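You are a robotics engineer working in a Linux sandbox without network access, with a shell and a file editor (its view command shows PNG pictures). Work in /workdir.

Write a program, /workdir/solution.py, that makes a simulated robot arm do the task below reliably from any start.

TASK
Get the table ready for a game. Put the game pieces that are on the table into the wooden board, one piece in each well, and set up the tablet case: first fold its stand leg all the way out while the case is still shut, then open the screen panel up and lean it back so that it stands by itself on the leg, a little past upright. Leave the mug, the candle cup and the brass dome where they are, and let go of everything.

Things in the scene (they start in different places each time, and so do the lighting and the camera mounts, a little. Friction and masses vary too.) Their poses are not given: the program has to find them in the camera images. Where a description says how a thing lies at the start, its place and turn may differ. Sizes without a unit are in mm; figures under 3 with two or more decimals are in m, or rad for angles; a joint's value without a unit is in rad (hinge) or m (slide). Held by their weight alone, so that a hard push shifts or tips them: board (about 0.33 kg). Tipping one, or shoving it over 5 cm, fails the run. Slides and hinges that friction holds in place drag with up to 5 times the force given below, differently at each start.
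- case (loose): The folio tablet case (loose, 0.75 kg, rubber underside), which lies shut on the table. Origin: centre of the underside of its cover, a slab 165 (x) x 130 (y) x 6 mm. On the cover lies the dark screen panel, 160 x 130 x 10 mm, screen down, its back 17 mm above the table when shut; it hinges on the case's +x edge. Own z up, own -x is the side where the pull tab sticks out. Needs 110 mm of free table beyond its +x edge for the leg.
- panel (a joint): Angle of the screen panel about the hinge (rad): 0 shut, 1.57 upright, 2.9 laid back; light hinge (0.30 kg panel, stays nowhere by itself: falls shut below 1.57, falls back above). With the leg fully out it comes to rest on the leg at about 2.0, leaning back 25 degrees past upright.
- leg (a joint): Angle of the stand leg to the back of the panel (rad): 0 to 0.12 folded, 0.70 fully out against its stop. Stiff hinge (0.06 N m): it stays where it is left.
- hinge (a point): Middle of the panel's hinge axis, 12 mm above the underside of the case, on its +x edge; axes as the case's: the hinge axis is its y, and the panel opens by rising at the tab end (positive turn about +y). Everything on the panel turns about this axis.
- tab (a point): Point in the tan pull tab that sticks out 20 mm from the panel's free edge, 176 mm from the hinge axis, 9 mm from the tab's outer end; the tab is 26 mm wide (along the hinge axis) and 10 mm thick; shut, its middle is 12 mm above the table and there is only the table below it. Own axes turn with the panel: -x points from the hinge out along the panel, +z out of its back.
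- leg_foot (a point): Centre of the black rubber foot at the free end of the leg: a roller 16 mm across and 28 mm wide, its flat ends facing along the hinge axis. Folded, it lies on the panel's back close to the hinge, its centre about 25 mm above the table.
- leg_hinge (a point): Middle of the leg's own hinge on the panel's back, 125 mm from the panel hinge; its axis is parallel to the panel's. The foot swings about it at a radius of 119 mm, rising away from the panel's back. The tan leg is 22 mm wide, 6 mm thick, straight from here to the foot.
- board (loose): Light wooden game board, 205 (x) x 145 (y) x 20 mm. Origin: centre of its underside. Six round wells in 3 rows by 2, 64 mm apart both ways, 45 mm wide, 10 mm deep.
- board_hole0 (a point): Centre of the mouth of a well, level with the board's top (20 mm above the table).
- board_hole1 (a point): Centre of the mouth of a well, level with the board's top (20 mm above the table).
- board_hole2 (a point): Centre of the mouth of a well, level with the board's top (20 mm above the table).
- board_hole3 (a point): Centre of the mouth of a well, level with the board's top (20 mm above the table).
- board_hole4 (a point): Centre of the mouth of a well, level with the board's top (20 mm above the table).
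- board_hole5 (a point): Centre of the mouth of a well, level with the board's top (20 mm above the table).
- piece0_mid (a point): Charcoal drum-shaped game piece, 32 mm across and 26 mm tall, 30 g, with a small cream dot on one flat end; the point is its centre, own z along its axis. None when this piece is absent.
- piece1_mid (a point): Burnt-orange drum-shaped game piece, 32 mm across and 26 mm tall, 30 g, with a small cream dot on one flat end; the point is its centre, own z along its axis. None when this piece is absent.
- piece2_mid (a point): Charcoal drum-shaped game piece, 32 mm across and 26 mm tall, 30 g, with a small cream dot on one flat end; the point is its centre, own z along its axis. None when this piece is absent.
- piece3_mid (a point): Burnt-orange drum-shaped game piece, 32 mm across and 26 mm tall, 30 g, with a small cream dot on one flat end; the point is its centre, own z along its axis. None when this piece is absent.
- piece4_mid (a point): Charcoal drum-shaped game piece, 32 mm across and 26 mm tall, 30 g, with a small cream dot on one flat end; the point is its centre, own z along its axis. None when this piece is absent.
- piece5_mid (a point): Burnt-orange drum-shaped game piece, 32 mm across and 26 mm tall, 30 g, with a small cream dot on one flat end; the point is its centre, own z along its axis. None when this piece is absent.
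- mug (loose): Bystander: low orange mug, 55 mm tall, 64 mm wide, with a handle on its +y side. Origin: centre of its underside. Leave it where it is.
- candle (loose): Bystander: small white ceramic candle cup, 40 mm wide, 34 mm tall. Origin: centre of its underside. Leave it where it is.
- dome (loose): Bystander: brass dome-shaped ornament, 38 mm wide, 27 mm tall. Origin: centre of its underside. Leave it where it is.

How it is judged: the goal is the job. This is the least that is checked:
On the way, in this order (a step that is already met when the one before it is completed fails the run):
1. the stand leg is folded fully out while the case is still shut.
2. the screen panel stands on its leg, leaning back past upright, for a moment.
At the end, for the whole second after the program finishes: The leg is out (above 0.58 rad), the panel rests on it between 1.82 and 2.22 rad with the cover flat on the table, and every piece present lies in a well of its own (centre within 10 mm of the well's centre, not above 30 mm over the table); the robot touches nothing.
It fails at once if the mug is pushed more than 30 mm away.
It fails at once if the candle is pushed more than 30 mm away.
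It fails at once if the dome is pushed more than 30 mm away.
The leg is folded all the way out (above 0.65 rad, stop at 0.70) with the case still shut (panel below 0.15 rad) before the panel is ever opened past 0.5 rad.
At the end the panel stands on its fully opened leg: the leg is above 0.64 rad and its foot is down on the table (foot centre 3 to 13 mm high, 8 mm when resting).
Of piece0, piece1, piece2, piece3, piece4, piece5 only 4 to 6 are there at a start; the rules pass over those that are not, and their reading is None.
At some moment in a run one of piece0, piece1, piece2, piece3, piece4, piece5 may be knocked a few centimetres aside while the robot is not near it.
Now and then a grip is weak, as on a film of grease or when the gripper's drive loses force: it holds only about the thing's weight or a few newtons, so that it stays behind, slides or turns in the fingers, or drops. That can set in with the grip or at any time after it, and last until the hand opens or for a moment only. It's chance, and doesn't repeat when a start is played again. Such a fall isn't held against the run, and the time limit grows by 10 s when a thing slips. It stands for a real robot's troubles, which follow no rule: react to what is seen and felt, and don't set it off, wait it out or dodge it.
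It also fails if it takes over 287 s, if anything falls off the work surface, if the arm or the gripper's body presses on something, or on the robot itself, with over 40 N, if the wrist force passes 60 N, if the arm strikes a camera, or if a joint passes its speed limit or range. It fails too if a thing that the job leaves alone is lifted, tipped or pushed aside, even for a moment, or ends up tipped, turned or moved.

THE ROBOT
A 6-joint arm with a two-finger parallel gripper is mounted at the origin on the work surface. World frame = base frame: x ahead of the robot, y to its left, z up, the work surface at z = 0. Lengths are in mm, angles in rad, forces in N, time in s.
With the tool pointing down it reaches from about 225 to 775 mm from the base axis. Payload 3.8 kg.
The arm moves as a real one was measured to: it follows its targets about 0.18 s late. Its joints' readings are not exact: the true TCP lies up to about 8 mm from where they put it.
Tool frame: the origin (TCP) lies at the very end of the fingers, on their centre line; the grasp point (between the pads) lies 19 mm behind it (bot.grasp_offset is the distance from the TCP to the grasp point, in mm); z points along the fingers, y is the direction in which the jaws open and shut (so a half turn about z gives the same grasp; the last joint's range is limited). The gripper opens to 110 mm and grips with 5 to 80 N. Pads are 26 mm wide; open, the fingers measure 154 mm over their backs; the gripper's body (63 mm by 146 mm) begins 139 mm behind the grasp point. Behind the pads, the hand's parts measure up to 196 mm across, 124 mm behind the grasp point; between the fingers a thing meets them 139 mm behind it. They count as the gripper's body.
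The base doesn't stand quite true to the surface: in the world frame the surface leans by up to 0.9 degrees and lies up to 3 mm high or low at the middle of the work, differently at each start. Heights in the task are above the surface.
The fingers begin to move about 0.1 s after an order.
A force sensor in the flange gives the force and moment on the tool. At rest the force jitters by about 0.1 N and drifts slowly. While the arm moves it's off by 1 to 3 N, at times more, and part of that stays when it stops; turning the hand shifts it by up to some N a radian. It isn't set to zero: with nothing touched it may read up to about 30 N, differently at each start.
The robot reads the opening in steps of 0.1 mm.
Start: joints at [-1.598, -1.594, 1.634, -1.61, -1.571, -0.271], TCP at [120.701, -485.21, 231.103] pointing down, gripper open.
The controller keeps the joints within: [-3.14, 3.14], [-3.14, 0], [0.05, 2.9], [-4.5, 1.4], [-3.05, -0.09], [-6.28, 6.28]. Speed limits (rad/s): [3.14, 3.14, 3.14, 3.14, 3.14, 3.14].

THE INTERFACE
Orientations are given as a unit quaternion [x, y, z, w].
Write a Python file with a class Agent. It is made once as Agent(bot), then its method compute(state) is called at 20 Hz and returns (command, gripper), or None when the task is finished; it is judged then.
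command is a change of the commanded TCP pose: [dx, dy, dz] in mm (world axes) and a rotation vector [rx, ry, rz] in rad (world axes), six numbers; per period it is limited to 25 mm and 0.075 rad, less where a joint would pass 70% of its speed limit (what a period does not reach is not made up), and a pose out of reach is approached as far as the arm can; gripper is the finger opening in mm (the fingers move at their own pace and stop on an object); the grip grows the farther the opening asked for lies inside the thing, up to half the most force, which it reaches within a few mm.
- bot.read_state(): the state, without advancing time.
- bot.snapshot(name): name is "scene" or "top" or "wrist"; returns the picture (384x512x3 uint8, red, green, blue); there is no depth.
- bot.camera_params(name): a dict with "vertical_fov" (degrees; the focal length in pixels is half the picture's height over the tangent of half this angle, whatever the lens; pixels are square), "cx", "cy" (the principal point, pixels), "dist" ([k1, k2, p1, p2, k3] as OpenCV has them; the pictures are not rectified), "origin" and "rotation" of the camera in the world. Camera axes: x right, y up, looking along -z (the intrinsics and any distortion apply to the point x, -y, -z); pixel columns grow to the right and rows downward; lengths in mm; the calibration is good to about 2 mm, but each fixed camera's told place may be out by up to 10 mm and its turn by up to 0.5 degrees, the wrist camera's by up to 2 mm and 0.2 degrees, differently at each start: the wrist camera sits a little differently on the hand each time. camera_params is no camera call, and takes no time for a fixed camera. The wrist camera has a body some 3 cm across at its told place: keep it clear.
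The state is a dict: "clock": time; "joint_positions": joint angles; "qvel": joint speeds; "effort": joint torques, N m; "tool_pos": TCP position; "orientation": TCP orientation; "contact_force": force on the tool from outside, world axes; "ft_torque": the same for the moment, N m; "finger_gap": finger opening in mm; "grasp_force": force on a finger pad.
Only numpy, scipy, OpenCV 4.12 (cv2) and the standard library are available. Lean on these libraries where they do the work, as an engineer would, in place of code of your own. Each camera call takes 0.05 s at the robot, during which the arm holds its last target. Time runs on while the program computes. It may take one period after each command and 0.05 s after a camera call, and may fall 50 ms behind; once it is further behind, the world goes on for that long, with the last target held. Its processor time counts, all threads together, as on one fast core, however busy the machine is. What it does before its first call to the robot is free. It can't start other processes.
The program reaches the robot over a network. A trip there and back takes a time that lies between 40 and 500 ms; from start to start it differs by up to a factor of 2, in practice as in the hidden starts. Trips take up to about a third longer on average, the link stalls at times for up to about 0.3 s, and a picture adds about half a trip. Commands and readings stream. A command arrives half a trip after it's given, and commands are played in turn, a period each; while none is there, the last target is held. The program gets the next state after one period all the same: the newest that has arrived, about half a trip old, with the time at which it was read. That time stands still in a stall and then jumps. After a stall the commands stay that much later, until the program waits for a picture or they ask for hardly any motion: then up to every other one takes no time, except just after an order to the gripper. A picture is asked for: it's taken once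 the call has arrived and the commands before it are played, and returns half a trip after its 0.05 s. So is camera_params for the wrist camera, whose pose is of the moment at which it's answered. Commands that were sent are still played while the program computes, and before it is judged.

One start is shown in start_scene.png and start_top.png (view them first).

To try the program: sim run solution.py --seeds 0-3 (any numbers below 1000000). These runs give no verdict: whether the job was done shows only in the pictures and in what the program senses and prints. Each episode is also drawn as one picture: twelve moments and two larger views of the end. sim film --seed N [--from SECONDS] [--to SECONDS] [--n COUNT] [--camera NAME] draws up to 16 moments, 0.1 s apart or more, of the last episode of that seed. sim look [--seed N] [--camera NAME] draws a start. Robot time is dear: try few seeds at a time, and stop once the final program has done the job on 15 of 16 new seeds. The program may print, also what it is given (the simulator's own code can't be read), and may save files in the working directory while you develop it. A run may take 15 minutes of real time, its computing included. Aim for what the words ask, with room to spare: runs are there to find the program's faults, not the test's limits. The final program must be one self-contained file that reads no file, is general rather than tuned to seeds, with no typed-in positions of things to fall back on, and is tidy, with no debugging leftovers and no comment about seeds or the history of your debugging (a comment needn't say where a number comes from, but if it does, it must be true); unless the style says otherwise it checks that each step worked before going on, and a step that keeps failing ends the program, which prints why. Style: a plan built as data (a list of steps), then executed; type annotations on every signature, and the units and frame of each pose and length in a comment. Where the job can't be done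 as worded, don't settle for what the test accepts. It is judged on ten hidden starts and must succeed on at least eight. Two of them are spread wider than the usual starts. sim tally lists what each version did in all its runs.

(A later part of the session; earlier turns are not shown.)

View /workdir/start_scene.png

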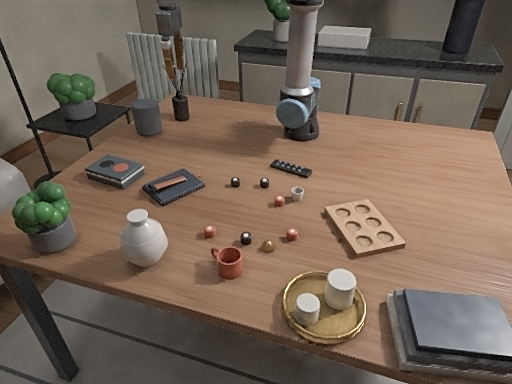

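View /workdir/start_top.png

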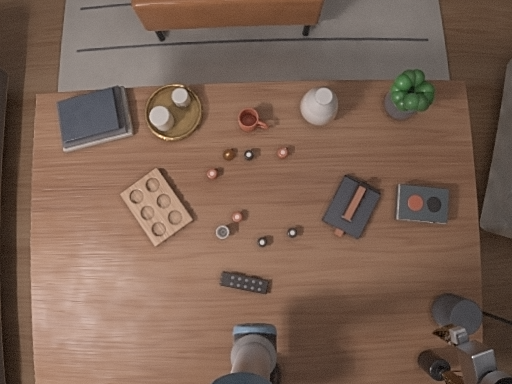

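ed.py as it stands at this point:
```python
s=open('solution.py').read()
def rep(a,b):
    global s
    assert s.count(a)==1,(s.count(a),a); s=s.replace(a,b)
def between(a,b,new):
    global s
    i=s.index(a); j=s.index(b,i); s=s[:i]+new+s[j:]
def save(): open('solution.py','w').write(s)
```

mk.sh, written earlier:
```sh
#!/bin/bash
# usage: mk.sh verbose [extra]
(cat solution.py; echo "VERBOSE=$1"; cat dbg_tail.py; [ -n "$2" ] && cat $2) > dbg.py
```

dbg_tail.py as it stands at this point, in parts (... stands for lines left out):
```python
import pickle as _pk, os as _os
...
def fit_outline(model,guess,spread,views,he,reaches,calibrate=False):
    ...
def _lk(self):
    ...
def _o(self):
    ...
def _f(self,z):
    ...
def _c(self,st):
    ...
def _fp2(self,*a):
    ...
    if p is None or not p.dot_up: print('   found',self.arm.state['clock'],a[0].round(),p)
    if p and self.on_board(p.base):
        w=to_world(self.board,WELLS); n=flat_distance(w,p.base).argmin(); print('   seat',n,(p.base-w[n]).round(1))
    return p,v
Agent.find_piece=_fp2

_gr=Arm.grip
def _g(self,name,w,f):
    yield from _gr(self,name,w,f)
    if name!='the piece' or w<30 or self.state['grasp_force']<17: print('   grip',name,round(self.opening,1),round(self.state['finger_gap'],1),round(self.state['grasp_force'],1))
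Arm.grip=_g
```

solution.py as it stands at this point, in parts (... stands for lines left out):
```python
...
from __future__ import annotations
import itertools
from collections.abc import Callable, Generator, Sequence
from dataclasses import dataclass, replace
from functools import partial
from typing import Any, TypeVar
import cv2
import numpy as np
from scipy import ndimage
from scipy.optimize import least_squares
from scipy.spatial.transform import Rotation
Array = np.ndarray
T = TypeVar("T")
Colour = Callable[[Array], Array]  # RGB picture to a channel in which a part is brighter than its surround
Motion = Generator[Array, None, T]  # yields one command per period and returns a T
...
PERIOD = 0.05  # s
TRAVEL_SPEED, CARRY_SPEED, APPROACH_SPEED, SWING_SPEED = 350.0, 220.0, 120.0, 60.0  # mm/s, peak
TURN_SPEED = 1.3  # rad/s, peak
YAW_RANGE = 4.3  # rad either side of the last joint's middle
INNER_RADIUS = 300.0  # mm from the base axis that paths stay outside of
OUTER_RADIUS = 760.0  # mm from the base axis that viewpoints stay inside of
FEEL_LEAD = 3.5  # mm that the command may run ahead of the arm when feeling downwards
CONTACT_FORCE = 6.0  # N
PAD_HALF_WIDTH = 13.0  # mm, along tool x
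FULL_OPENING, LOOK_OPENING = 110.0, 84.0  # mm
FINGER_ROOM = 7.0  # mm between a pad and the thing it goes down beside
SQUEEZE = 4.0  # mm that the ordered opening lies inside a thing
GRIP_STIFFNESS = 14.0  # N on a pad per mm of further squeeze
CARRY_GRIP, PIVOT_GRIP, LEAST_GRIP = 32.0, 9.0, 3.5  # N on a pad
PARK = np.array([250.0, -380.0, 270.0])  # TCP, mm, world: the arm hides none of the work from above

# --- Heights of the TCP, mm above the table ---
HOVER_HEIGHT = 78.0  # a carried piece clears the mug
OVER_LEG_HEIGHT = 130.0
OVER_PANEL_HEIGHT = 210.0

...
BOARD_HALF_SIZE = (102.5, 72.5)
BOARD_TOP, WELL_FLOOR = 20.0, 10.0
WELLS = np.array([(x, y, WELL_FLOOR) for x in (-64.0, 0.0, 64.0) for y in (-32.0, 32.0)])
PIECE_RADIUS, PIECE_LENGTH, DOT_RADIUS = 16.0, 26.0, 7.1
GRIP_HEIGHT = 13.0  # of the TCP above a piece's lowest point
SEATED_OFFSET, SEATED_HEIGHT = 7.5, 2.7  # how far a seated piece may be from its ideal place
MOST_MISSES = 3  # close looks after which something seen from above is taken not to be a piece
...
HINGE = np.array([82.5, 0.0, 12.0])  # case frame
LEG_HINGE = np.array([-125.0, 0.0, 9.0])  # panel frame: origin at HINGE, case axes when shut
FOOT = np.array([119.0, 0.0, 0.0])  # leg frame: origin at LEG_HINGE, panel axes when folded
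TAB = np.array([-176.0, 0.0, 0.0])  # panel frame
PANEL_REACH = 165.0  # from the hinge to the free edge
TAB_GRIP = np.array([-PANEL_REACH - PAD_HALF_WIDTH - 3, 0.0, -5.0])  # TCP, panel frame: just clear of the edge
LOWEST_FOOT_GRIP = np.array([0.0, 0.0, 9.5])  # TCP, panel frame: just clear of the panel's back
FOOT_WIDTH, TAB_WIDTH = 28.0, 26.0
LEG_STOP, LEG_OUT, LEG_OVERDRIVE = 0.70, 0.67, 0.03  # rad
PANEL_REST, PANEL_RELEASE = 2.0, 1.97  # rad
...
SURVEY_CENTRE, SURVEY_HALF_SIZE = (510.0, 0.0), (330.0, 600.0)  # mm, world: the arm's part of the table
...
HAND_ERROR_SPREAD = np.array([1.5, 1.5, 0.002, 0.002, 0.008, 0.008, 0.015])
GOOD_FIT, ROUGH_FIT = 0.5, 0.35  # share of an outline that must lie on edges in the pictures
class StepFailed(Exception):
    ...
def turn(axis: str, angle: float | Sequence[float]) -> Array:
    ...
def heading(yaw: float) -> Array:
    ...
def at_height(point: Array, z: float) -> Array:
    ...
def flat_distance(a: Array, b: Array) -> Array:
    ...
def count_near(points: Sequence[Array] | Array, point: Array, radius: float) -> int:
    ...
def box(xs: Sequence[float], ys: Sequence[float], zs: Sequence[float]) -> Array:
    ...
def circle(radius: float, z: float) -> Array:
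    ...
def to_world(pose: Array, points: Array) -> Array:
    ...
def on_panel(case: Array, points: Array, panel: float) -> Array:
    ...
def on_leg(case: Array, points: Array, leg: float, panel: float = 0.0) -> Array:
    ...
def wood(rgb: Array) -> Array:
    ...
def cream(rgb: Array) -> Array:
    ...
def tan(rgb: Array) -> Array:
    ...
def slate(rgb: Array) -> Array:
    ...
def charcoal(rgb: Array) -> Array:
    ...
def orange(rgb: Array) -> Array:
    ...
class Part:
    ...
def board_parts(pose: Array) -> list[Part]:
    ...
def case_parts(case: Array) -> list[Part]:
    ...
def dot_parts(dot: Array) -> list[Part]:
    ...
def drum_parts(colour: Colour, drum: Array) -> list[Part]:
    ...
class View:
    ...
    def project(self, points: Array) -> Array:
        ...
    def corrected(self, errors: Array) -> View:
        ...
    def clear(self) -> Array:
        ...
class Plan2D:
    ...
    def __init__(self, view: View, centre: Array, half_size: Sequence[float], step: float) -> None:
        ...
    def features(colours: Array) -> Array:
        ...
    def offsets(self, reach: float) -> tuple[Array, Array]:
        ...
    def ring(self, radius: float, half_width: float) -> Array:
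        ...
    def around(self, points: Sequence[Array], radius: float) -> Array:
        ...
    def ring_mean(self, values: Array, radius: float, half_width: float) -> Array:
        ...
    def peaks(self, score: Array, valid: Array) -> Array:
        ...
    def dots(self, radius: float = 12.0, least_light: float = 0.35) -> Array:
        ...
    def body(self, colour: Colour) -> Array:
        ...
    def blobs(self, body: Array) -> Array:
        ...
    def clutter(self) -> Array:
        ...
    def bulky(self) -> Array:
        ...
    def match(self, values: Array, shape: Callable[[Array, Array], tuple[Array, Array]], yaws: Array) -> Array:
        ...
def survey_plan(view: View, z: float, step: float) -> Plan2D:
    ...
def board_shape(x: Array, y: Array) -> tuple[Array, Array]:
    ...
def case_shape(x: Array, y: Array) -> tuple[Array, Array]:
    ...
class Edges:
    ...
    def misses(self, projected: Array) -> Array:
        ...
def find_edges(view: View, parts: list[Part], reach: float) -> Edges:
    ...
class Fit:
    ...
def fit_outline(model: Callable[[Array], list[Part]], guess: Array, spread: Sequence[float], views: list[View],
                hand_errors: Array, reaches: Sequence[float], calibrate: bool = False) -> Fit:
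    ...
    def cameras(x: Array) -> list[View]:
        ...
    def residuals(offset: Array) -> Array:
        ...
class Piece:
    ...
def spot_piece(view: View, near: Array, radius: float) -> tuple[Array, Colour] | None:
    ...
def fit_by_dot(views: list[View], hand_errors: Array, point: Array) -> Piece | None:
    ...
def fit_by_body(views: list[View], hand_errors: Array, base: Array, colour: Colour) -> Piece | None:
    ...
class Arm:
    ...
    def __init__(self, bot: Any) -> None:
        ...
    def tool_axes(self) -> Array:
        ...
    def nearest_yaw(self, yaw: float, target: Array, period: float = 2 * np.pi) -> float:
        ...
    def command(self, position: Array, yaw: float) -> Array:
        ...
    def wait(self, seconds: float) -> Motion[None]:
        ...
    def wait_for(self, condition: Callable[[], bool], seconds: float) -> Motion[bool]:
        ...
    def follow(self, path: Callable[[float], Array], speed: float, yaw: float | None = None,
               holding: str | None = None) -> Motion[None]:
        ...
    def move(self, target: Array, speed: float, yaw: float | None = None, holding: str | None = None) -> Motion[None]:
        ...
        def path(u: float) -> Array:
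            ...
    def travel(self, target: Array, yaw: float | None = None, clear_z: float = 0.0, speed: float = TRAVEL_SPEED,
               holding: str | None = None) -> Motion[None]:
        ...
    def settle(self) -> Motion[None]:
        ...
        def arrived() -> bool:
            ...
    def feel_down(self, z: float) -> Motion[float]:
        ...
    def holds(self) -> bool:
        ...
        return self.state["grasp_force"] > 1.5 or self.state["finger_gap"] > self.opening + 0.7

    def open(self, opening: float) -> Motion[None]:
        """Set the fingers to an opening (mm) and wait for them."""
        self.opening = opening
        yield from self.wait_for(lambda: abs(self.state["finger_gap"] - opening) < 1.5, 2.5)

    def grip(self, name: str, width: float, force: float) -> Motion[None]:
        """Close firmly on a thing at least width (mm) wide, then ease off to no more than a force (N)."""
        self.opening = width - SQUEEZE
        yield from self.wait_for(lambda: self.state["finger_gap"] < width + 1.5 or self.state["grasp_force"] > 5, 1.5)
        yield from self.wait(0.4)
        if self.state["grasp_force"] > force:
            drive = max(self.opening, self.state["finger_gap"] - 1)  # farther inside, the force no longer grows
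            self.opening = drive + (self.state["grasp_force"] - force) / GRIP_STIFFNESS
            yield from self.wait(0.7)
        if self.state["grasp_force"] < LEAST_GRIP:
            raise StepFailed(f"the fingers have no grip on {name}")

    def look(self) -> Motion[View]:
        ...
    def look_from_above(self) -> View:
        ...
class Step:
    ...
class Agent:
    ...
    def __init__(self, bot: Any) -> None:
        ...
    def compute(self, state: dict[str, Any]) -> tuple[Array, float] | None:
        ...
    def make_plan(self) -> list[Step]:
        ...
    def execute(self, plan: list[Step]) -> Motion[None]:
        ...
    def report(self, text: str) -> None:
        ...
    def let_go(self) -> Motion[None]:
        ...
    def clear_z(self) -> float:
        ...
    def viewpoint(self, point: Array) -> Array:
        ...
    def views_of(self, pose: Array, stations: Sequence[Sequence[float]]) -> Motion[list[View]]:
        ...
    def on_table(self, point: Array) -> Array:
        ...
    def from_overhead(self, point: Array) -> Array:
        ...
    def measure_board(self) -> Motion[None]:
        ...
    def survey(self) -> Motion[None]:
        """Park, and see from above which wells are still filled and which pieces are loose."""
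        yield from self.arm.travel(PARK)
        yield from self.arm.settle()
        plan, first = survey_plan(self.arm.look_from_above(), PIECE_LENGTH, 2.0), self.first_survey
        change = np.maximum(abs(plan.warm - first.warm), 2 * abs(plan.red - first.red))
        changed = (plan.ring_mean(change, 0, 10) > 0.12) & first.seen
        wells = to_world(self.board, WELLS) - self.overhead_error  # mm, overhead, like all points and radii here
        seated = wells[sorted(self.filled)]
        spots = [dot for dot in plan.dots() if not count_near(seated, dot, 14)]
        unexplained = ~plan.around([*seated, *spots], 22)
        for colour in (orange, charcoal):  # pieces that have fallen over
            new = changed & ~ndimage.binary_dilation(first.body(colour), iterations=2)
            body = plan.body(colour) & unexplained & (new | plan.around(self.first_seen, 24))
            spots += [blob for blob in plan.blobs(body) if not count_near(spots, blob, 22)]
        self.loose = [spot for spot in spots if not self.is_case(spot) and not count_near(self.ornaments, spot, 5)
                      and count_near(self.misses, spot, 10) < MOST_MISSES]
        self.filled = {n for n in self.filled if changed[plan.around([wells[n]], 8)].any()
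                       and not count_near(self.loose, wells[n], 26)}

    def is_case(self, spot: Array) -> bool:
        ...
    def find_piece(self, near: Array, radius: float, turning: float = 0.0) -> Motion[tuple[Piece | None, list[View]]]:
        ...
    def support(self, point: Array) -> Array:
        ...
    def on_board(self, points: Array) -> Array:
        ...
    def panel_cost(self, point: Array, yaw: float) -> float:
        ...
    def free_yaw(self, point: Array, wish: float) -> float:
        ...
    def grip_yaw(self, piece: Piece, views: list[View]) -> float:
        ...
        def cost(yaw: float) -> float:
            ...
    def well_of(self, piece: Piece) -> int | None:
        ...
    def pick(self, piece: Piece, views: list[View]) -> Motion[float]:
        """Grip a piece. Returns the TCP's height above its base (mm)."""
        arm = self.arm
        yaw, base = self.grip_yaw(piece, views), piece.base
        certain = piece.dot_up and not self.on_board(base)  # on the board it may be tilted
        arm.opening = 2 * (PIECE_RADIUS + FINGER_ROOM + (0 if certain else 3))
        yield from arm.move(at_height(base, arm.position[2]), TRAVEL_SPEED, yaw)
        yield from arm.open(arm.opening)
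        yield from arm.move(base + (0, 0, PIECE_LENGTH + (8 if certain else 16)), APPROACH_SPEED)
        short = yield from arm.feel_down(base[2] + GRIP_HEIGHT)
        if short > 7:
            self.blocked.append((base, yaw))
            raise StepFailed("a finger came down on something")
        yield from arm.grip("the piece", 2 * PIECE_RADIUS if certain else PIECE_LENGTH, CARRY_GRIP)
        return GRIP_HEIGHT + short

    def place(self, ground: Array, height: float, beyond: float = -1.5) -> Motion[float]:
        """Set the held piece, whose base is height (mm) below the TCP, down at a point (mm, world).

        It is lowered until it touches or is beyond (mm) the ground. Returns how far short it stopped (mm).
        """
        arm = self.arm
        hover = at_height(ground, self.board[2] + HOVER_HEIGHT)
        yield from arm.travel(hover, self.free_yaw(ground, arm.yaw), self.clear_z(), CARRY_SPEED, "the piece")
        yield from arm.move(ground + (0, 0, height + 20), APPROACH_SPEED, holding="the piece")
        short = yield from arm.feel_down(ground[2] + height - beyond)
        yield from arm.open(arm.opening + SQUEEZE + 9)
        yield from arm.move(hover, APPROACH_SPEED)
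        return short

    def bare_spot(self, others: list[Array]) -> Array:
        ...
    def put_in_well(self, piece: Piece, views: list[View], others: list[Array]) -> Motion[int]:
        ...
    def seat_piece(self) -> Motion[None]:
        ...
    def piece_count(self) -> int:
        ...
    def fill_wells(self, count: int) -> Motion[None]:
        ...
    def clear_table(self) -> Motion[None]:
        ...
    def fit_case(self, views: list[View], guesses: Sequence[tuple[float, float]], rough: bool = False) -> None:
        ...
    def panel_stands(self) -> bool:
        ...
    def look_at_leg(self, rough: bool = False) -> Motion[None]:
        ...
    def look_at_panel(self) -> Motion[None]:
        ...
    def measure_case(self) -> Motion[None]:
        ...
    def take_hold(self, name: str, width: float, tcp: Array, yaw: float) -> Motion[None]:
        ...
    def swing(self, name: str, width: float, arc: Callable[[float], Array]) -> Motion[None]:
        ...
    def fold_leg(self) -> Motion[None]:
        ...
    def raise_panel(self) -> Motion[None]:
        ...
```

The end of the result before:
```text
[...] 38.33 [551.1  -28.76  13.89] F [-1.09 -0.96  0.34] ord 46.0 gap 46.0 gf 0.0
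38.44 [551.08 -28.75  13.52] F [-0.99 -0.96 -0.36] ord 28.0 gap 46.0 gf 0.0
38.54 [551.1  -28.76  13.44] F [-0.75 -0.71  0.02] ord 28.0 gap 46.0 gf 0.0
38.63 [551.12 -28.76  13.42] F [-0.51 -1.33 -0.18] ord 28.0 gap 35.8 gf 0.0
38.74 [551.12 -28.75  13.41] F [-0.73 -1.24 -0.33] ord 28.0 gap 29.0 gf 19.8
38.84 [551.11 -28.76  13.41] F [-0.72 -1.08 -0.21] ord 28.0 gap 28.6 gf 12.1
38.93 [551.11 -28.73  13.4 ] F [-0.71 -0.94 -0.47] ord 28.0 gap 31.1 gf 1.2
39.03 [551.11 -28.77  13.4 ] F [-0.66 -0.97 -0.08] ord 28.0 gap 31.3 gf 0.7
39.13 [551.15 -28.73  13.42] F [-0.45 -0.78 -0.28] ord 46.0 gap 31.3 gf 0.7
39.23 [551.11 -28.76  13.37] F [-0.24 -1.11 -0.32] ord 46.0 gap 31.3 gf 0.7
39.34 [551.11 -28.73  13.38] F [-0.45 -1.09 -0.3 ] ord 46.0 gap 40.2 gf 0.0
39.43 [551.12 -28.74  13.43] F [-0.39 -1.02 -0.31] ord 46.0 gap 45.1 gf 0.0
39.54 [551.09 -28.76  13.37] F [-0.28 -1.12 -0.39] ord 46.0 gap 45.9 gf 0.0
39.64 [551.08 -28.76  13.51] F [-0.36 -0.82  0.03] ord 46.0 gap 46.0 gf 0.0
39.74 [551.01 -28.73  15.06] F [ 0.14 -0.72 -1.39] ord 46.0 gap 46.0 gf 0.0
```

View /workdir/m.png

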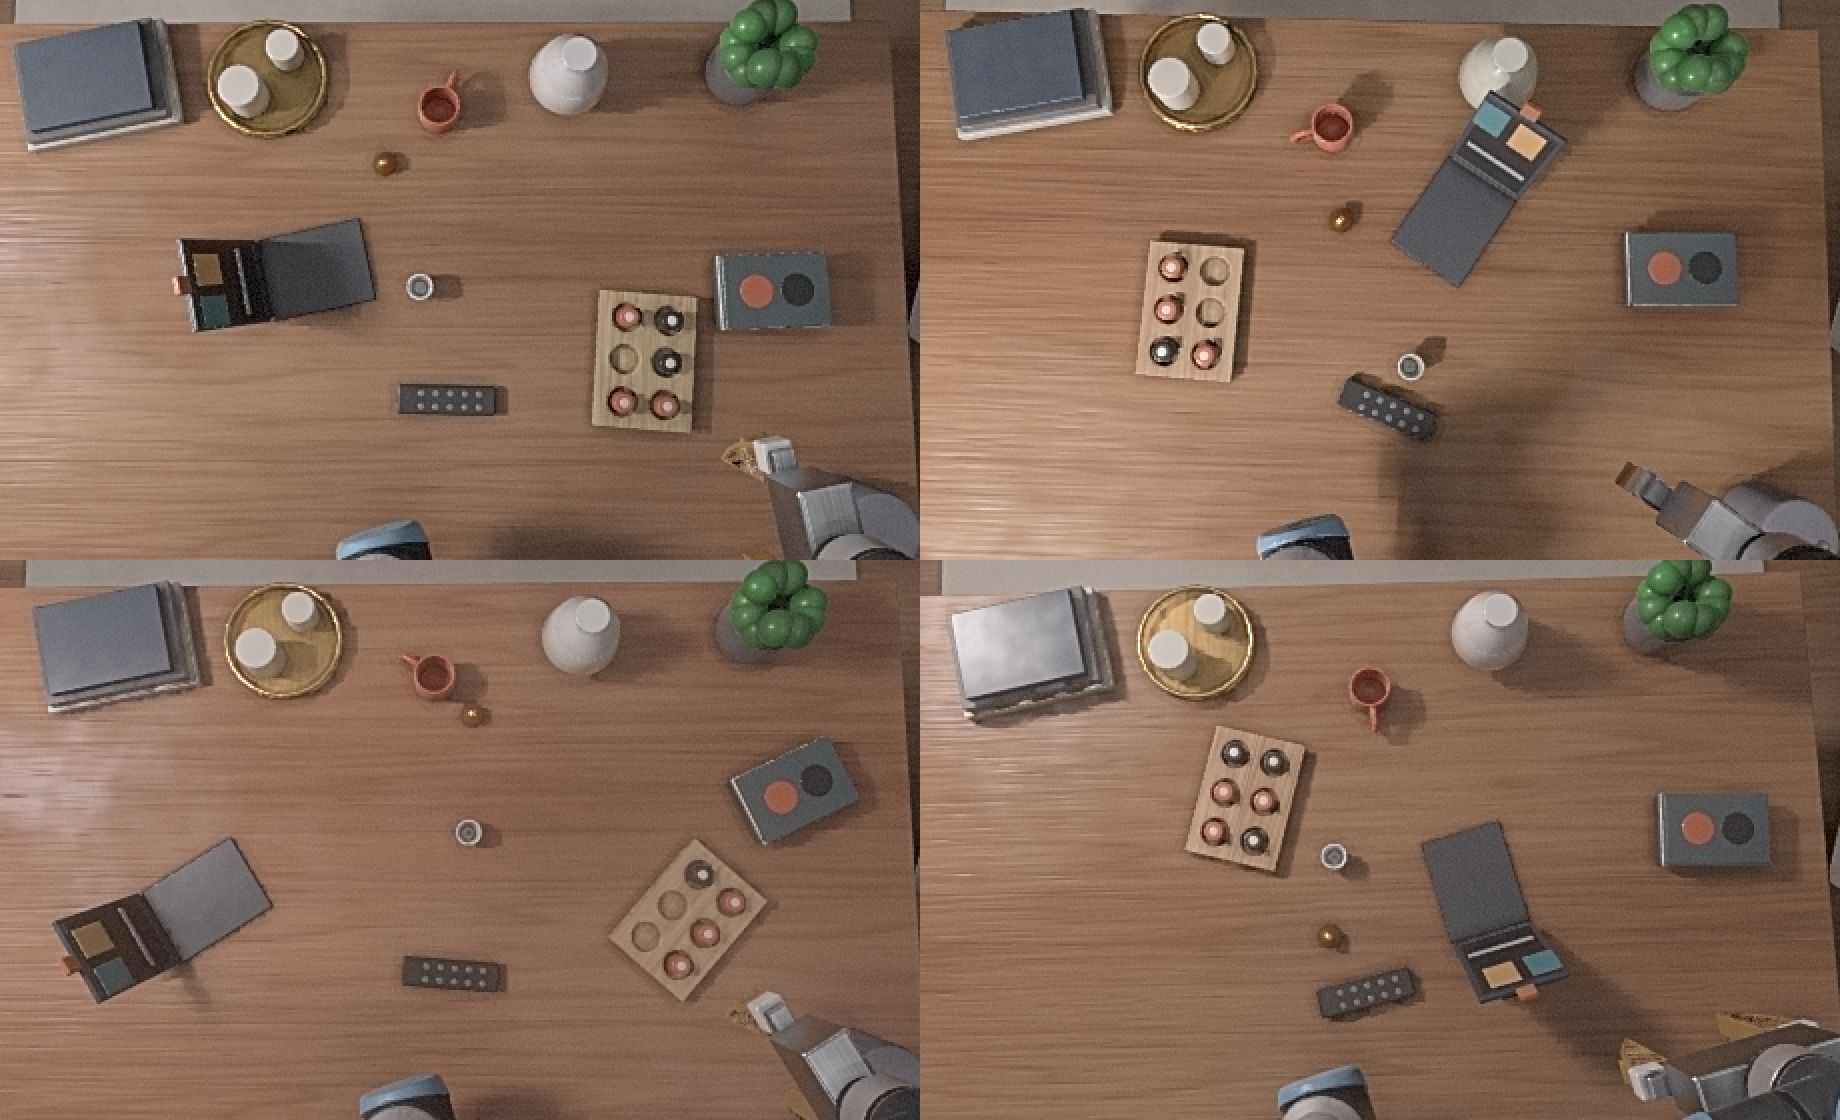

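```bash
cd /workdir; python3 - <<'E'
import ed
from ed import *
rep("PARK = np.array([250.0, -380.0, 270.0])","PARK = np.array([170.0, -400.0, 270.0])")
rep("SQUEEZE = 4.0  # mm that the ordered opening lies inside a thing","SQUEEZE = 7.0  # mm that the ordered opening lies inside a thing for a firm grip")
rep("GRIP_STIFFNESS = 14.0  # N on a pad per mm of further squeeze","GRIP_STIFFNESS = 17.0  # N on a pad per mm of squeeze, at most")
rep("CARRY_GRIP, PIVOT_GRIP, LEAST_GRIP = 32.0, 9.0, 3.5","PIVOT_GRIP, LEAST_GRIP = 9.0, 3.5")
between('''    def grip(self''','''    def look(''','''    def grip(self, name: str, width: float, force: float = np.inf) -> Motion[None]:
        """Close firmly on a thing at least width (mm) wide, then ease off to about a force (N)."""
        self.opening = width - SQUEEZE
        yield from self.wait_for(lambda: self.state["grasp_force"] > LEAST_GRIP, 1.5)
        yield from self.wait(0.4)
        for _ in range(5):
            felt = self.state["grasp_force"]
            if felt < force + 3:
                break
            drive = max(self.opening, self.state["finger_gap"] - 1)  # mm; farther inside, the force grows no more
            self.opening = drive + (felt - force) / GRIP_STIFFNESS
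            yield from self.wait_for(lambda: self.state["grasp_force"] < felt - 0.5, 1.0)
            yield from self.wait(0.3)
        if self.state["grasp_force"] < LEAST_GRIP:
            raise StepFailed(f"the fingers have no grip on {name}")

''')
rep('''arm.grip("the piece", 2 * PIECE_RADIUS if certain else PIECE_LENGTH, CARRY_GRIP)''','''arm.grip("the piece", PIECE_LENGTH)''')
rep("arm.open(arm.opening + SQUEEZE + 9)",'''arm.open(arm.state["finger_gap"] + 2 * FINGER_ROOM)''')
rep('''        self.filled = {n for n in self.filled if changed[plan.around([wells[n]], 8)].any()
                       and not count_near(self.loose, wells[n], 26)}
''','''        as_at_start = ~changed & plan.seen & first.seen
        self.filled = {n for n in self.filled if not as_at_start[plan.around([wells[n]], 8)].all()
                       and not count_near(self.loose, wells[n], 26)}
''')
save()
d=open('dbg_tail.py').read().replace("def _g(self,name,w,f):\n    yield from _gr(self,name,w,f)","def _g(self,name,w,*f):\n    yield from _gr(self,name,w,*f)").replace("or w<30 or self.state['grasp_force']<17","or self.state['grasp_force']<35")
open('dbg_tail.py','w').write(d)
E
./mk.sh 0; time sim run dbg.py --seeds 81,100,101,102 | grep -v "place piece .: done"; sed -n '90,600p' solution.py
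```

```text
seed 81: ran (187.71 s, 2.51 s of it while the program computed)
  peaks (forces smoothed over 0.04 s; joint_speed as a share of its limit): {'wrist_N': 11.39, 'joint_speed': 0.39}
  printed:
       fit board_parts [593.073 166.805  -0.311   0.003   0.016   2.877] 0.98 [ 0.14  -1.855 -0.001  0.004  0.003 -0.005 -0.014]
    [ 15.4 s] measure the board: done
       seat 0 [0. 0. 0.]
       seat 4 [0.1 0.2 0.2]
       seat 2 [-0.1  0.2  0.3]
    [ 72.2 s] place piece 4: the fingers have no grip on the piece
       seat 1 [ 0.1  0.  -0.1]
       seat 5 [0.2 0.1 0.4]
       seat 3 [0.1 0.  0.4]
    [132.3 s] check the pieces: done
       fit case_parts [ 447.508 -191.038   -0.762    0.011    0.013    3.395    0.12    -0.   ] 0.92 
    [139.1 s] measure the case: done
       grip the foot 25.5 25.8 11.0
    [153.8 s] fold the leg out: done
       grip the tab 23.2 23.5 11.7
       fit case_parts [ 448.614 -190.744   -0.762    0.011    0.013    3.393    0.696    2.005] 0.83 
    [183.8 s] stand the panel up: done
    [185.8 s] check the pieces again: done
    data/run_416_74.pkl
seed 100: ran (198.66 s, 2.53 s of it while the program computed)
  peaks (forces smoothed over 0.04 s; joint_speed as a share of its limit): {'wrist_N': 5.95, 'joint_speed': 0.48}
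  printed:
       fit board_parts [ 572.182 -188.773   -2.867    0.009    0.007    0.602] 1.0 [-1.442 -2.82  -0.     0.002  0.002 -0.002 -0.019]
    [ 15.6 s] measure the board: done
       seat 0 [-0.  -0.   0.5]
       seat 1 [ 0.1 -0.4  0. ]
       seat 4 [ 0.2 -0.5  0.4]
    [ 77.5 s] place piece 4: the fingers have no grip on the piece
       seat 2 [-0.  -0.2  0.7]
       seat 3 [ 0.1 -0.4  0.3]
       seat 5 [-0.  -0.3 -0. ]
    [143.1 s] check the pieces: done
       fit case_parts [532.622 289.586  -4.36   -0.01    0.005   4.946   0.061  -0.   ] 0.92 
    [151.4 s] measure the case: done
       grip the foot 25.5 25.7 11.0
    [167.0 s] fold the leg out: done
       grip the tab 23.2 23.5 11.7
       fit case_parts [532.477 290.394  -4.359  -0.01    0.005   4.941   0.684   1.994] 0.86 
    [192.8 s] stand the panel up: done
    [196.8 s] check the pieces again: done
    data/run_412_-80.pkl
seed 101: ran (173.73 s, 2.88 s of it while the program computed)
  peaks (forces smoothed over 0.04 s; joint_speed as a share of its limit): {'wrist_N': 8.77, 'joint_speed': 0.38}
  printed:
       fit board_parts [442.706 293.643  -7.711   0.005   0.011   2.902] 1.0 [-0.801 -2.705 -0.001  0.001  0.002 -0.003 -0.019]
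    [ 15.8 s] measure the board: done
       seat 4 [-0.1  0.2  0.2]
       seat 5 [-0.1  0.1  0.1]
    [ 57.7 s] place piece 3: the fingers have no grip on the piece
       seat 2 [-0.   0.   0.6]
    [ 90.6 s] place piece 4: the fingers have no grip on the piece
       seat 3 [-0.   0.1  1.1]
    [123.9 s] check the pieces: done
       fit case_parts [ 494.443 -223.643   -4.784   -0.01    -0.006    0.318    0.001   -0.   ] 0.95 
    [130.0 s] measure the case: done
       grip the foot 25.2 25.4 11.7
    [144.7 s] fold the leg out: done
       grip the tab 23.2 23.5 11.6
       fit case_parts [ 494.82  -224.352   -4.784   -0.01    -0.006    0.324    0.693    2.002] 0.74 
    [168.7 s] stand the panel up: done
    [171.9 s] check the pieces again: done
    data/run_494_-20.pkl
seed 102: ran (199.15 s, 2.27 s of it while the program computed)
  peaks (forces smoothed over 0.04 s; joint_speed as a share of its limit): {'wrist_N': 5.39, 'joint_speed': 0.4}
  printed:
       fit board_parts [ 530.854 -333.702   -8.782   -0.008   -0.005    2.806] 1.0 [ 0.566 -3.276 -0.002  0.002  0.003 -0.004 -0.019]
    [ 14.8 s] measure the board: done
       seat 1 [ 0.   0.  -0.3]
       seat 0 [-0. -0.  0.]
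       seat 5 [ 0.  -0.  -0.7]
       seat 3 [-0.  -0.   0.5]
       seat 2 [-0.1 -0.1  0.9]
    [111.1 s] place piece 6: the fingers have no grip on the piece
       seat 4 [-0.1 -0.2  0.9]
    [139.9 s] check the pieces: done
       fit case_parts [449.862 241.399  -5.334  -0.002  -0.009   2.055   0.095  -0.   ] 0.92 
    [147.4 s] measure the case: done
       grip the foot 25.5 25.8 11.0
    [162.5 s] fold the leg out: done
       grip the tab 23.2 23.5 11.7
       fit case_parts [450.865 240.054  -5.333  -0.002  -0.009   2.059   0.672   2.01 ] 0.72 
    [193.1 s] stand the panel up: done
    [197.3 s] check the pieces again: done
    data/run_388_-178.pkl
seed 81 drawn, picture: /workdir/pics/film_22_81.png
seed 100 drawn, picture: /workdir/pics/film_22_100.png
seed 101 drawn, picture: /workdir/pics/film_22_101.png
seed 102 drawn, picture: /workdir/pics/film_22_102.png
4 run


def heading(yaw: float) -> Array:
    """Horizontal unit vector, world frame."""
    return np.array([np.cos(yaw), np.sin(yaw), 0.0])


def at_height(point: Array, z: float) -> Array:
    """The point (mm, world) moved to world height z (mm)."""
    return np.array([point[0], point[1], z])


def flat_distance(a: Array, b: Array) -> Array:
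    """Horizontal distance (mm) between points."""
    return np.linalg.norm(a[..., :2] - b[..., :2], axis=-1)


def count_near(points: Sequence[Array] | Array, point: Array, radius: float) -> int:
    """How many of the points lie within a horizontal radius of a point (all in mm)."""
    return int((flat_distance(np.reshape(points, (-1, 3)), point) < radius).sum())


def box(xs: Sequence[float], ys: Sequence[float], zs: Sequence[float]) -> Array:
    """Corners of an axis-aligned box."""
    return np.array(list(itertools.product(xs, ys, zs)), float)


def circle(radius: float, z: float) -> Array:
    """Points round the z axis (mm)."""
    angles = np.linspace(0, 2 * np.pi, 24, endpoint=False)
    return np.column_stack([radius * np.cos(angles), radius * np.sin(angles), np.full(24, z)])


def to_world(pose: Array, points: Array) -> Array:
    """Own-frame points (mm) in the world. pose: x, y, z (mm), roll, pitch, yaw (rad), ..."""
    return points @ turn("xyz", pose[3:6]).T + pose[:3]


def on_panel(case: Array, points: Array, panel: float) -> Array:
    """Panel-frame points (mm) in the world, at a panel angle (rad)."""
    return to_world(case, points @ turn("y", panel).T + HINGE)


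def on_leg(case: Array, points: Array, leg: float, panel: float = 0.0) -> Array:
    """Leg-frame points (mm) in the world, at a leg and a panel angle (rad)."""
    return on_panel(case, points @ turn("y", -leg).T + LEG_HINGE, panel)


def wood(rgb: Array) -> Array:
    """Channel for the board."""
    return rgb @ np.float32((-0.5, 2, -1.3))


def cream(rgb: Array) -> Array:
    """Channel for a piece's dot."""
    return rgb[..., 2]


def tan(rgb: Array) -> Array:
    """Channel for the case's leg and tab."""
    return rgb[..., 0] - rgb[..., 2]


def slate(rgb: Array) -> Array:
    """Channel for the case's body."""
    return -tan(rgb)


def charcoal(rgb: Array) -> Array:
    """Channel for a charcoal piece, with the shadows round it evened out."""
    return np.maximum(slate(rgb), -32)


def orange(rgb: Array) -> Array:
    """Channel for an orange piece."""
    return np.maximum(rgb @ np.float32((1, -2, 1)), 13)


@dataclass(frozen=True)
class Part:
    """A convex part of a thing."""
    corners: Array  # mm, world
    colour: Colour | None  # None for a part that only hides the others


def board_parts(pose: Array) -> list[Part]:
    """The board's top face."""
    x, y = BOARD_HALF_SIZE
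    return [Part(to_world(pose, box((-x, x), (-y, y), (BOARD_TOP,))), wood)]


def case_parts(case: Array) -> list[Part]:
    """The case. case: its pose, then the leg's and the panel's angle (rad)."""
    leg, panel = case[6:8]
    cover = to_world(case, np.vstack([box((-82.5, 82.5), (-64.3, 64.3), (0, 6)),
                                      box((86,), (-60, 60), (12,))]))
    screen = on_panel(case, box((-PANEL_REACH, -5), (-64.3, 64.3), (-5, 5)), panel)
    body = [np.vstack([cover, screen])] if panel < 0.5 else [cover, screen]
    return [*(Part(corners, slate) for corners in body),
            Part(on_panel(case, box((-185, -PANEL_REACH), (-13, 13), (-4, 4)), panel), tan),
            Part(on_leg(case, box((-1, 119), (-11, 11), (-3, 3)), leg, panel), tan),
            Part(on_leg(case, FOOT + box((-9, 9), (-14, 14), (-9, 9)), leg, panel), None)]


def dot_parts(dot: Array) -> list[Part]:
    """The dot on an upright piece. dot: its centre (mm, world) and its radius (mm)."""
    return [Part(circle(dot[3], 0) + dot[:3], cream)]


def drum_parts(colour: Colour, drum: Array) -> list[Part]:
    """A piece's body as far as its colour reaches. drum: centre (mm, world), its axis's pitch and yaw (rad)."""
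    rims = np.vstack([circle(radius, side * z) for radius, z in ((12.7, 12.2), (15.0, 9.8)) for side in (-1, 1)])
    return [Part(to_world(np.r_[drum[:3], 0, drum[3:5]], rims), colour)]


# -------------------------------------------------------------------------------------- vision

@dataclass(frozen=True)
class View:
    """A picture and the camera that took it."""
    image: Array  # RGB
    lens: dict[str, Any]
    origin: Array  # camera, mm, world
    axes: Array  # camera axes as columns, world
    tcp: Array  # mm, world
    tool_axes: Array  # tool axes as columns, world
    robot: list[Array]  # corners (mm, world) of the robot's parts that may be in the picture

    def project(self, points: Array) -> Array:
        """Pixels (column, row) of points (mm, world)."""
        lens = self.lens
        focal = self.image.shape[0] / 2 / np.tan(np.radians(lens["vertical_fov"]) / 2)
        matrix = np.array([[focal, 0, lens["cx"]], [0, focal, lens["cy"]], [0, 0, 1]])
        seen = (points.reshape(-1, 3) - self.origin) @ self.axes * (1, -1, -1)
        pixels, _ = cv2.projectPoints(seen, np.zeros(3), np.zeros(3), matrix, np.asarray(lens["dist"], float))
        return pixels.reshape(*points.shape[:-1], 2)

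    def corrected(self, errors: Array) -> View:
        """This wrist view with the hand's errors (see HAND_ERROR_SPREAD) allowed for."""
        arm = turn("z", np.arctan2(self.tcp[1], self.tcp[0]))
        lean = Rotation.from_rotvec(arm @ errors[4:7]).as_matrix()
        mount = Rotation.from_rotvec(self.tool_axes @ np.r_[errors[2:4], 0]).as_matrix()
        offset = self.origin - self.tcp + self.tool_axes @ np.r_[errors[:2], 0]
        return replace(self, origin=self.tcp + lean @ offset, axes=lean @ mount @ self.axes)

    def clear(self) -> Array:
        """Mask of the pixels that the robot does not hide."""
        mask = np.ones(self.image.shape[:2], np.uint8)
        for corners in self.robot:
            cv2.fillConvexPoly(mask, cv2.convexHull(self.project(corners).round().astype(np.int32)), 0)
        return mask


class Plan2D:
    """A view resampled onto a level plane, as log colours relative to the table's."""

    def __init__(self, view: View, centre: Array, half_size: Sequence[float], step: float) -> None:
        """centre: mm, world, on the plane; half_size: mm along world x and y; step: mm per cell."""
        xs, ys = (c + np.arange(-h, h + step / 2, step) for c, h in zip(centre, half_size))
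        self.step = step
        self.points = np.dstack([*np.meshgrid(xs, ys, indexing="ij"), np.full((len(xs), len(ys)), centre[2])])
        pixels = view.project(self.points).astype(np.float32)
        clear = view.clear()
        self.seen = cv2.remap(clear, pixels, None, cv2.INTER_NEAREST) > 0
        colours = cv2.remap(view.image, pixels, None, cv2.INTER_CUBIC).astype(np.float32)
        table = np.median(self.features(view.image[::4, ::4][clear[::4, ::4] > 0]), axis=0)
        features = self.features(cv2.GaussianBlur(colours, (0, 0), 1 / step)) - table
        self.light, self.warm, self.red = np.moveaxis(features * self.seen[..., None], -1, 0).copy()

    @staticmethod
    def features(colours: Array) -> Array:
        """Lightness, warmth (red over blue) and redness (as against yellowness)."""
        red, green, blue = np.moveaxis(np.log(colours.astype(np.float32) + 4), -1, 0)
        return np.stack([blue, red - blue, red - 2 * green + blue], axis=-1)

    def offsets(self, reach: float) -> tuple[Array, Array]:
        """World x and y (mm) of the cells of a square kernel."""
        cells = int(reach / self.step) + 1
        return tuple(np.mgrid[-cells:cells + 1, -cells:cells + 1] * self.step)

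    def ring(self, radius: float, half_width: float) -> Array:
        """Ring-shaped kernel (sizes in mm)."""
        return (abs(np.hypot(*self.offsets(radius + half_width)) - radius) <= half_width).astype(np.uint8)

    def around(self, points: Sequence[Array], radius: float) -> Array:
        """Mask of the cells within a radius (mm) of any of the points (mm, world)."""
        return (flat_distance(self.points[..., None, :], np.reshape(points, (-1, 3))) < radius).any(axis=-1)

    def ring_mean(self, values: Array, radius: float, half_width: float) -> Array:
        """Mean of the values on a ring (sizes in mm) round each cell."""
        kernel = self.ring(radius, half_width).astype(np.float32)
        return cv2.filter2D(values.astype(np.float32), -1, kernel / kernel.sum())

    def peaks(self, score: Array, valid: Array) -> Array:
        """Points (mm, world) of the valid local maxima of a score, a piece's width apart."""
        best = (score == ndimage.maximum_filter(score, int(PIECE_LENGTH / self.step))) & valid & self.seen
        labels, count = ndimage.label(ndimage.binary_dilation(best, iterations=int(6 / self.step)))
        return np.array([self.points[best & (labels == n + 1)].mean(axis=0) for n in range(count)]).reshape(-1, 3)

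    def dots(self, radius: float = 12.0, least_light: float = 0.35) -> Array:
        """Cream dots (mm, world) in a charcoal or orange ring of a radius (mm); least_light keeps out grey buttons."""
        light = self.ring_mean(self.light, 0, 4.5)
        contrast = light - cv2.dilate(self.light, self.ring(radius, 1))
        red, warm = self.ring_mean(self.red, 12, 2), self.ring_mean(self.warm, 12, 2)
        in_orange = (red > 0.06) & (contrast > 0.18)
        yellow_ground = np.minimum(self.ring_mean(self.red, 25, 2), 0)  # the board tints what stands on it
        in_charcoal = (red - yellow_ground > -0.07) & (warm < 0.05) & (contrast > 0.45)
        stands_out = light + np.minimum(self.ring_mean(self.warm, 25, 2), 0) > least_light
        return self.peaks(contrast, stands_out & (in_orange | in_charcoal))

    def body(self, colour: Colour) -> Array:
        """Mask of the cells that have a piece's colour, orange or charcoal."""
        return self.red > 0.08 if colour is orange else (self.warm < -0.1) & (self.light < 0.1)

    def blobs(self, body: Array) -> Array:
        """Centres (mm, world) of the patches of a mask that are about a piece's size."""
        inside, outside = self.ring_mean(body, 0, 11), self.ring_mean(body, 25, 2)
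        return self.peaks(self.ring_mean(body, 0, 16) - outside, (inside > 0.55) & (outside < 0.5))

    def clutter(self) -> Array:
        """How unlike the bare table, lit or shaded, each cell is (0 to 1)."""
< truncated lines 314-332 >
... 2, -1, counts) - cv2.filter2D(values, -1, counts) ** 2
            score = cv2.filter2D(values, -1, pattern) / np.sqrt(variance + 0.02 ** 2)
            cell = np.unravel_index(score.argmax(), score.shape)
            if score[cell] > best:
                best, pose = score[cell], np.r_[self.points[cell][:2], 0, 0, 0, yaw]
        return pose


def survey_plan(view: View, z: float, step: float) -> Plan2D:
    """The arm's part of the table on the plane at world z (mm), with step mm per cell."""
    return Plan2D(view, np.r_[SURVEY_CENTRE, z], SURVEY_HALF_SIZE, step)


def board_shape(x: Array, y: Array) -> tuple[Array, Array]:
    """The board from above (mm, board frame): yellower and lighter than its surround."""
    half_x, half_y = BOARD_HALF_SIZE
    return (abs(x) < half_x) & (abs(y) < half_y), (abs(x) < half_x + 18) & (abs(y) < half_y + 18)


def case_shape(x: Array, y: Array) -> tuple[Array, Array]:
    """The shut case from above (mm, case frame): only its leg is as warm as its surround."""
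    body, leg = (abs(x) < 82) & (abs(y) < 65), (x > -46) & (x < 66) & (abs(y) < 11)
    return ~body | leg, (abs(x) < 98) & (abs(y) < 80)


@dataclass(frozen=True)
class Edges:
    """Edge points found in one view, each for a point between two corners of a model."""
    corners: Array  # pairs of indices into the parts' corners
    shares: Array  # how far from the first corner to the second
    normals: Array  # outward, in the picture
    pixels: Array
    weights: Array  # greater on small parts, so that these count in the quality of a fit
    sought: float  # weight of all points looked for

    def misses(self, projected: Array) -> Array:
        """Distances (pixels) from the outline, given the pixels of the corners."""
        start, end = projected[self.corners[:, 0]], projected[self.corners[:, 1]]
        return ((start + (end - start) * self.shares[:, None] - self.pixels) * self.normals).sum(axis=1)


def find_edges(view: View, parts: list[Part], reach: float) -> Edges:
    """Search up to reach (pixels) across the parts' outlines for the steepest change of colour."""
    clear, steps = view.clear(), np.arange(-reach - 1.5, reach + 1.6, 0.5)
    outlines = [view.project(part.corners).astype(np.float32) for part in parts]
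    found, sought = [], 0.0
    for part, outline, first in zip(parts, outlines, np.cumsum([0, *map(len, outlines)])):
        if part.colour is None:
            continue
        hull = cv2.convexHull(outline, returnPoints=False).ravel()
        pairs = np.column_stack([hull, np.roll(hull, -1)])
        counts = np.maximum(1, np.linalg.norm(np.diff(outline[pairs], axis=1)[:, 0], axis=1) // 5).astype(int)
        pairs, shares = np.repeat(pairs, counts, axis=0), np.concatenate([(np.arange(n) + 0.5) / n for n in counts])
        along = outline[pairs[:, 1]] - outline[pairs[:, 0]]
        normals = along[:, ::-1] * (1, -1) / np.linalg.norm(along, axis=1, keepdims=True)
        points = outline[pairs[:, 0]] + along * shares[:, None]

        free = clear.copy()
        for other, other_outline in zip(parts, outlines):
            if other is not part and other.colour in (part.colour, None):
                cv2.fillConvexPoly(free, cv2.convexHull(other_outline.round().astype(np.int32)), 0)
        free = cv2.erode(free, np.ones((5, 5), np.uint8), borderValue=0)
        visible = ndimage.map_coordinates(free, points.T[::-1], order=0) > 0

        channel = cv2.GaussianBlur(part.colour(view.image.astype(np.float32)), (0, 0), 0.8)
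        lines = points[:, None] + normals[:, None] * steps[:, None]
        profiles = ndimage.map_coordinates(channel, [lines[..., 1], lines[..., 0]], order=1, mode="nearest")
        drops = profiles[:, :-4] - profiles[:, 4:]
        peak = drops[:, 1:-1].argmax(axis=1) + 1
        before, top, after = (drops[np.arange(len(peak)), peak + k] for k in (-1, 0, 1))
        keep = visible & (top > np.maximum(5, np.maximum(before, after)))
        shift = steps[peak + 2] + 0.25 * (before - after) / np.minimum(before - 2 * top + after, -1e-6)
        weights = visible / np.sqrt(visible.sum() + 1)
        found.append([a[keep] for a in (pairs + first, shares, normals, points + normals * shift[:, None], weights)])
        sought += weights.sum()
    return Edges(*map(np.concatenate, zip(*found)), sought)


@dataclass(frozen=True)
class Fit:
    """Result of fitting a model to wrist views."""
    values: Array  # the model's parameters
    hand_errors: Array
    quality: float  # share of the visible outline that lies on an edge
    miss: float  # mean distance from the outline to the edges, pixels, each counted up to 2


def fit_outline(model: Callable[[Array], list[Part]], guess: Array, spread: Sequence[float], views: list[View],
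                hand_errors: Array, reaches: Sequence[float], calibrate: bool = False) -> Fit:
    """Fit a model's outline to the views, searching within each of reaches (pixels) in turn.

    spread is how far each parameter may be from its guess; calibrate also fits the hand's errors.
    """
    count = len(guess)
    prior = np.r_[guess, hand_errors] if calibrate else np.asarray(guess, float)
    scale = np.r_[spread, HAND_ERROR_SPREAD] if calibrate else np.asarray(spread, float)
    fixed = [view.corrected(hand_errors) for view in views]

    def cameras(x: Array) -> list[View]:
        return [view.corrected(x[count:]) for view in views] if calibrate else fixed

    def residuals(offset: Array) -> Array:
        x = prior + offset * scale
        corners = np.vstack([part.corners for part in model(x[:count])])
        return np.concatenate([*(e.misses(view.project(corners)) for e, view in zip(edges, cameras(x))), offset])

    offset, values = np.zeros(len(prior)), prior
    for reach in reaches:
        edges = [find_edges(view, model(values[:count]), reach) for view in cameras(values)]
        offset = least_squares(lambda x: residuals(x - 1), offset + 1, loss="cauchy", f_scale=reach / 5,
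                               max_nfev=12).x - 1
        values = prior + offset * scale
    misses, weights = abs(residuals(offset)[:-len(prior)]), np.concatenate([e.weights for e in edges])
    weights /= max(sum(e.sought for e in edges), 1)
    return Fit(values[:count], values[count:] if calibrate else hand_errors,
               (misses < 1.2) @ weights, 2 - np.maximum(2 - misses, 0) @ weights)


@dataclass(frozen=True)
class Piece:
    """A piece as the wrist camera found it."""
    base: Array  # mm, world: under its centre, level with its lowest point
    dot_up: bool  # measured exactly, by its dot; otherwise its height is only assumed
    axis_yaw: float | None = None  # rad, world, if it is on its side


def spot_piece(view: View, near: Array, radius: float) -> tuple[Array, Colour] | None:
    """Point (mm, world, level with near) and colour of the piece seen nearest a point, within a radius (mm)."""
    plan = Plan2D(view, near, (radius + 28, radius + 28), 1.0)
    dots, reddish = plan.dots(10.5, 0.05), plan.points[plan.ring_mean(plan.red, 12, 2) > 0.06]
    spots = [(dot, orange if count_near(reddish, dot, 1.5) else charcoal) for dot in dots]
    spots += [(blob, colour) for colour in (orange, charcoal) for blob in plan.blobs(plan.body(colour))
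              if not count_near(dots, blob, 22)]
    return min((spot for spot in spots if flat_distance(spot[0], near) < radius),
               key=lambda spot: flat_distance(spot[0], near), default=None)


def fit_by_dot(views: list[View], hand_errors: Array, point: Array) -> Piece | None:
    """Measure a piece whose dot is near a point (mm, world)."""
    fit = fit_outline(dot_parts, np.r_[point, DOT_RADIUS], (10, 10, 20, 1), views, hand_errors, (7, 4, 3))
    is_dot = fit.quality > 0.7 and abs(fit.values[3] - DOT_RADIUS) < 0.9
    return Piece(fit.values[:3] - (0, 0, PIECE_LENGTH), True) if is_dot else None


def fit_by_body(views: list[View], hand_errors: Array, base: Array, colour: Colour) -> Piece | None:
    """Measure a piece that is upside down or on its side near a point (mm, world) of what it rests on."""
    ways = [(PIECE_LENGTH / 2, 0.0, 0.0), *((PIECE_RADIUS, np.pi / 2, n * np.pi / 6) for n in range(6))]
    fits = [fit_outline(partial(drum_parts, colour), np.r_[base + (0, 0, height), pitch, yaw],
                        (10, 10, 1e-3, 1e-5, 1), views, hand_errors, (10, 5, 3)) for height, pitch, yaw in ways]
    fit = min(fits, key=lambda fit: fit.miss)
    if fit.quality < ROUGH_FIT:
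        return None
    return Piece(at_height(fit.values, base[2]), False, None if fit is fits[0] else fit.values[4])


# ----------------------------------------------------------------------------------------- arm

class Arm:
    """Motions of the downward-pointing tool. Keeps the commanded pose and opening."""

    def __init__(self, bot: Any) -> None:
        self.bot = bot
        self.state = bot.read_state()
        self.position = np.array(self.state["tool_pos"], float)  # TCP, mm, world
        axes = self.tool_axes()
        self.yaw = float(np.arctan2(axes[1, 0], axes[0, 0]))  # rad, world, not wrapped
        self.opening = FULL_OPENING  # mm
        # The tool's yaw less its azimuth (rad) when the last joint is in the middle of its range.
        self.middle_yaw = self.yaw + self.state["joint_positions"][5] - np.arctan2(*self.position[1::-1])
        self.lens = bot.camera_params("wrist")
        self.camera_origin = axes.T @ (self.lens["origin"] - self.position)  # mm, tool frame
        self.camera_axes = axes.T @ Rotation.from_quat(self.lens["rotation"]).as_matrix()  # tool frame

    def tool_axes(self) -> Array:
        """Tool axes as columns, world frame, as last read."""
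        return Rotation.from_quat(self.state["orientation"]).as_matrix()

    def nearest_yaw(self, yaw: float, target: Array, period: float = 2 * np.pi) -> float:
        """The yaw (rad), give or take periods, of least turning that the last joint allows at target (mm, world)."""
        middle = self.middle_yaw + np.arctan2(target[1], target[0])
        options = yaw + period * (np.round((middle - yaw) / period) + np.arange(-2, 3))
        options = options[abs(options - middle) < YAW_RANGE]
        return float(options[np.argmin(abs(options - self.yaw))])

    def command(self, position: Array, yaw: float) -> Array:
        """The command that takes the TCP to position (mm, world) and yaw (rad)."""
        change = np.r_[position - self.position, 0, 0, yaw - self.yaw]
        self.position, self.yaw = np.array(position, float), yaw
        return change

    def wait(self, seconds: float) -> Motion[None]:
        """Hold the target."""
        for _ in range(round(seconds / PERIOD)):
            yield np.zeros(6)

    def wait_for(self, condition: Callable[[], bool], seconds: float) -> Motion[bool]:
        """Hold the target until the condition holds; False if it does not in time."""
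        for _ in range(round(seconds / PERIOD)):
            if condition():
                return True
            yield np.zeros(6)
        return False

    def follow(self, path: Callable[[float], Array], speed: float, yaw: float | None = None,
               holding: str | None = None) -> Motion[None]:
        """Follow a path (0..1 to mm, world) at a peak speed (mm/s), turning to yaw (rad) on the way.

        holding names a thing in the fingers; losing it fails the step.
        """
        start_yaw, turning = self.yaw, 0.0 if yaw is None else yaw - self.yaw
        length = np.linalg.norm(np.diff([path(u) for u in np.linspace(0, 1, 21)], axis=0), axis=1).sum()
        seconds = 1.25 * max(length / speed, abs(turning) / TURN_SPEED) + 0.2
        ticks = int(np.ceil(seconds / PERIOD))
        times = (np.arange(ticks) + 0.5) / ticks
        speeds = np.minimum(1, 5 * np.minimum(times, 1 - times))
        empty = 0
        for u in np.cumsum(speeds) / speeds.sum():
            empty = empty + 1 if holding and not self.holds() else 0
            if empty > 3:
                raise StepFailed(f"{holding} slipped out of the fingers")
            yield self.command(path(u), start_yaw + turning * u)

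    def move(self, target: Array, speed: float, yaw: float | None = None, holding: str | None = None) -> Motion[None]:
        """Move straight to target (mm, world), bending only to keep away from the base."""
        start = self.position
        inner = min(INNER_RADIUS, np.hypot(*start[:2]), np.hypot(*target[:2]))

        def path(u: float) -> Array:
            point = start + (target - start) * u
            return np.r_[point[:2] * max(1, inner / np.hypot(*point[:2])), point[2]]

        yield from self.follow(path, speed, yaw, holding)

    def travel(self, target: Array, yaw: float | None = None, clear_z: float = 0.0, speed: float = TRAVEL_SPEED,
               holding: str | None = None) -> Motion[None]:
        """Go up, across and down to target (mm, world), crossing no lower than world z clear_z (mm)."""
        level = max(self.position[2], target[2], clear_z)
        if level > self.position[2] + 10:
            yield from self.move(at_height(self.position, level), speed, holding=holding)
        descend = level > target[2] + 10
        yaw = self.nearest_yaw(self.yaw, target) if yaw is None else yaw
        yield from self.move(at_height(target, level) if descend else target, speed, yaw, holding)
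        if descend:
            yield from self.move(target, speed, holding=holding)

    def settle(self) -> Motion[None]:
        """Wait until the arm is at rest at its target."""
        def arrived() -> bool:
            return (np.linalg.norm(self.state["tool_pos"] - self.position) < 0.4
                    and np.abs(self.state["qvel"]).max() < 0.01)

        if not (yield from self.wait_for(arrived, 3.0)):
            self.position = np.array(self.state["tool_pos"], float)
            self.yaw += Rotation.from_matrix(self.tool_axes() @ turn("xz", (np.pi, self.yaw)).T).as_rotvec()[2]
            raise StepFailed("the arm did not reach its target")

    def feel_down(self, z: float) -> Motion[float]:
        """Go down to world z (mm), stopping at a contact. Returns how far short it stopped (mm)."""
        yield from self.settle()
        rest, still = self.state["contact_force"][2], 0
        while self.state["tool_pos"][2] > z + 0.4:
            reached = self.state["tool_pos"][2]
            if self.state["contact_force"][2] - rest > CONTACT_FORCE or still > 2 / PERIOD:
                yield self.command(at_height(self.position, reached + 1), self.yaw)
                return reached - z
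            goal = min(self.position[2], max(z, reached - FEEL_LEAD, self.position[2] - 1))
            still = still + 1 if self.position[2] - goal < 0.05 else 0
            yield self.command(at_height(self.position, goal), self.yaw)
        return 0.0

    def holds(self) -> bool:
        """Whether something presses on the pads or keeps them apart."""

real	2m45.580s
user	0m0.039s
sys	0m0.008s
```

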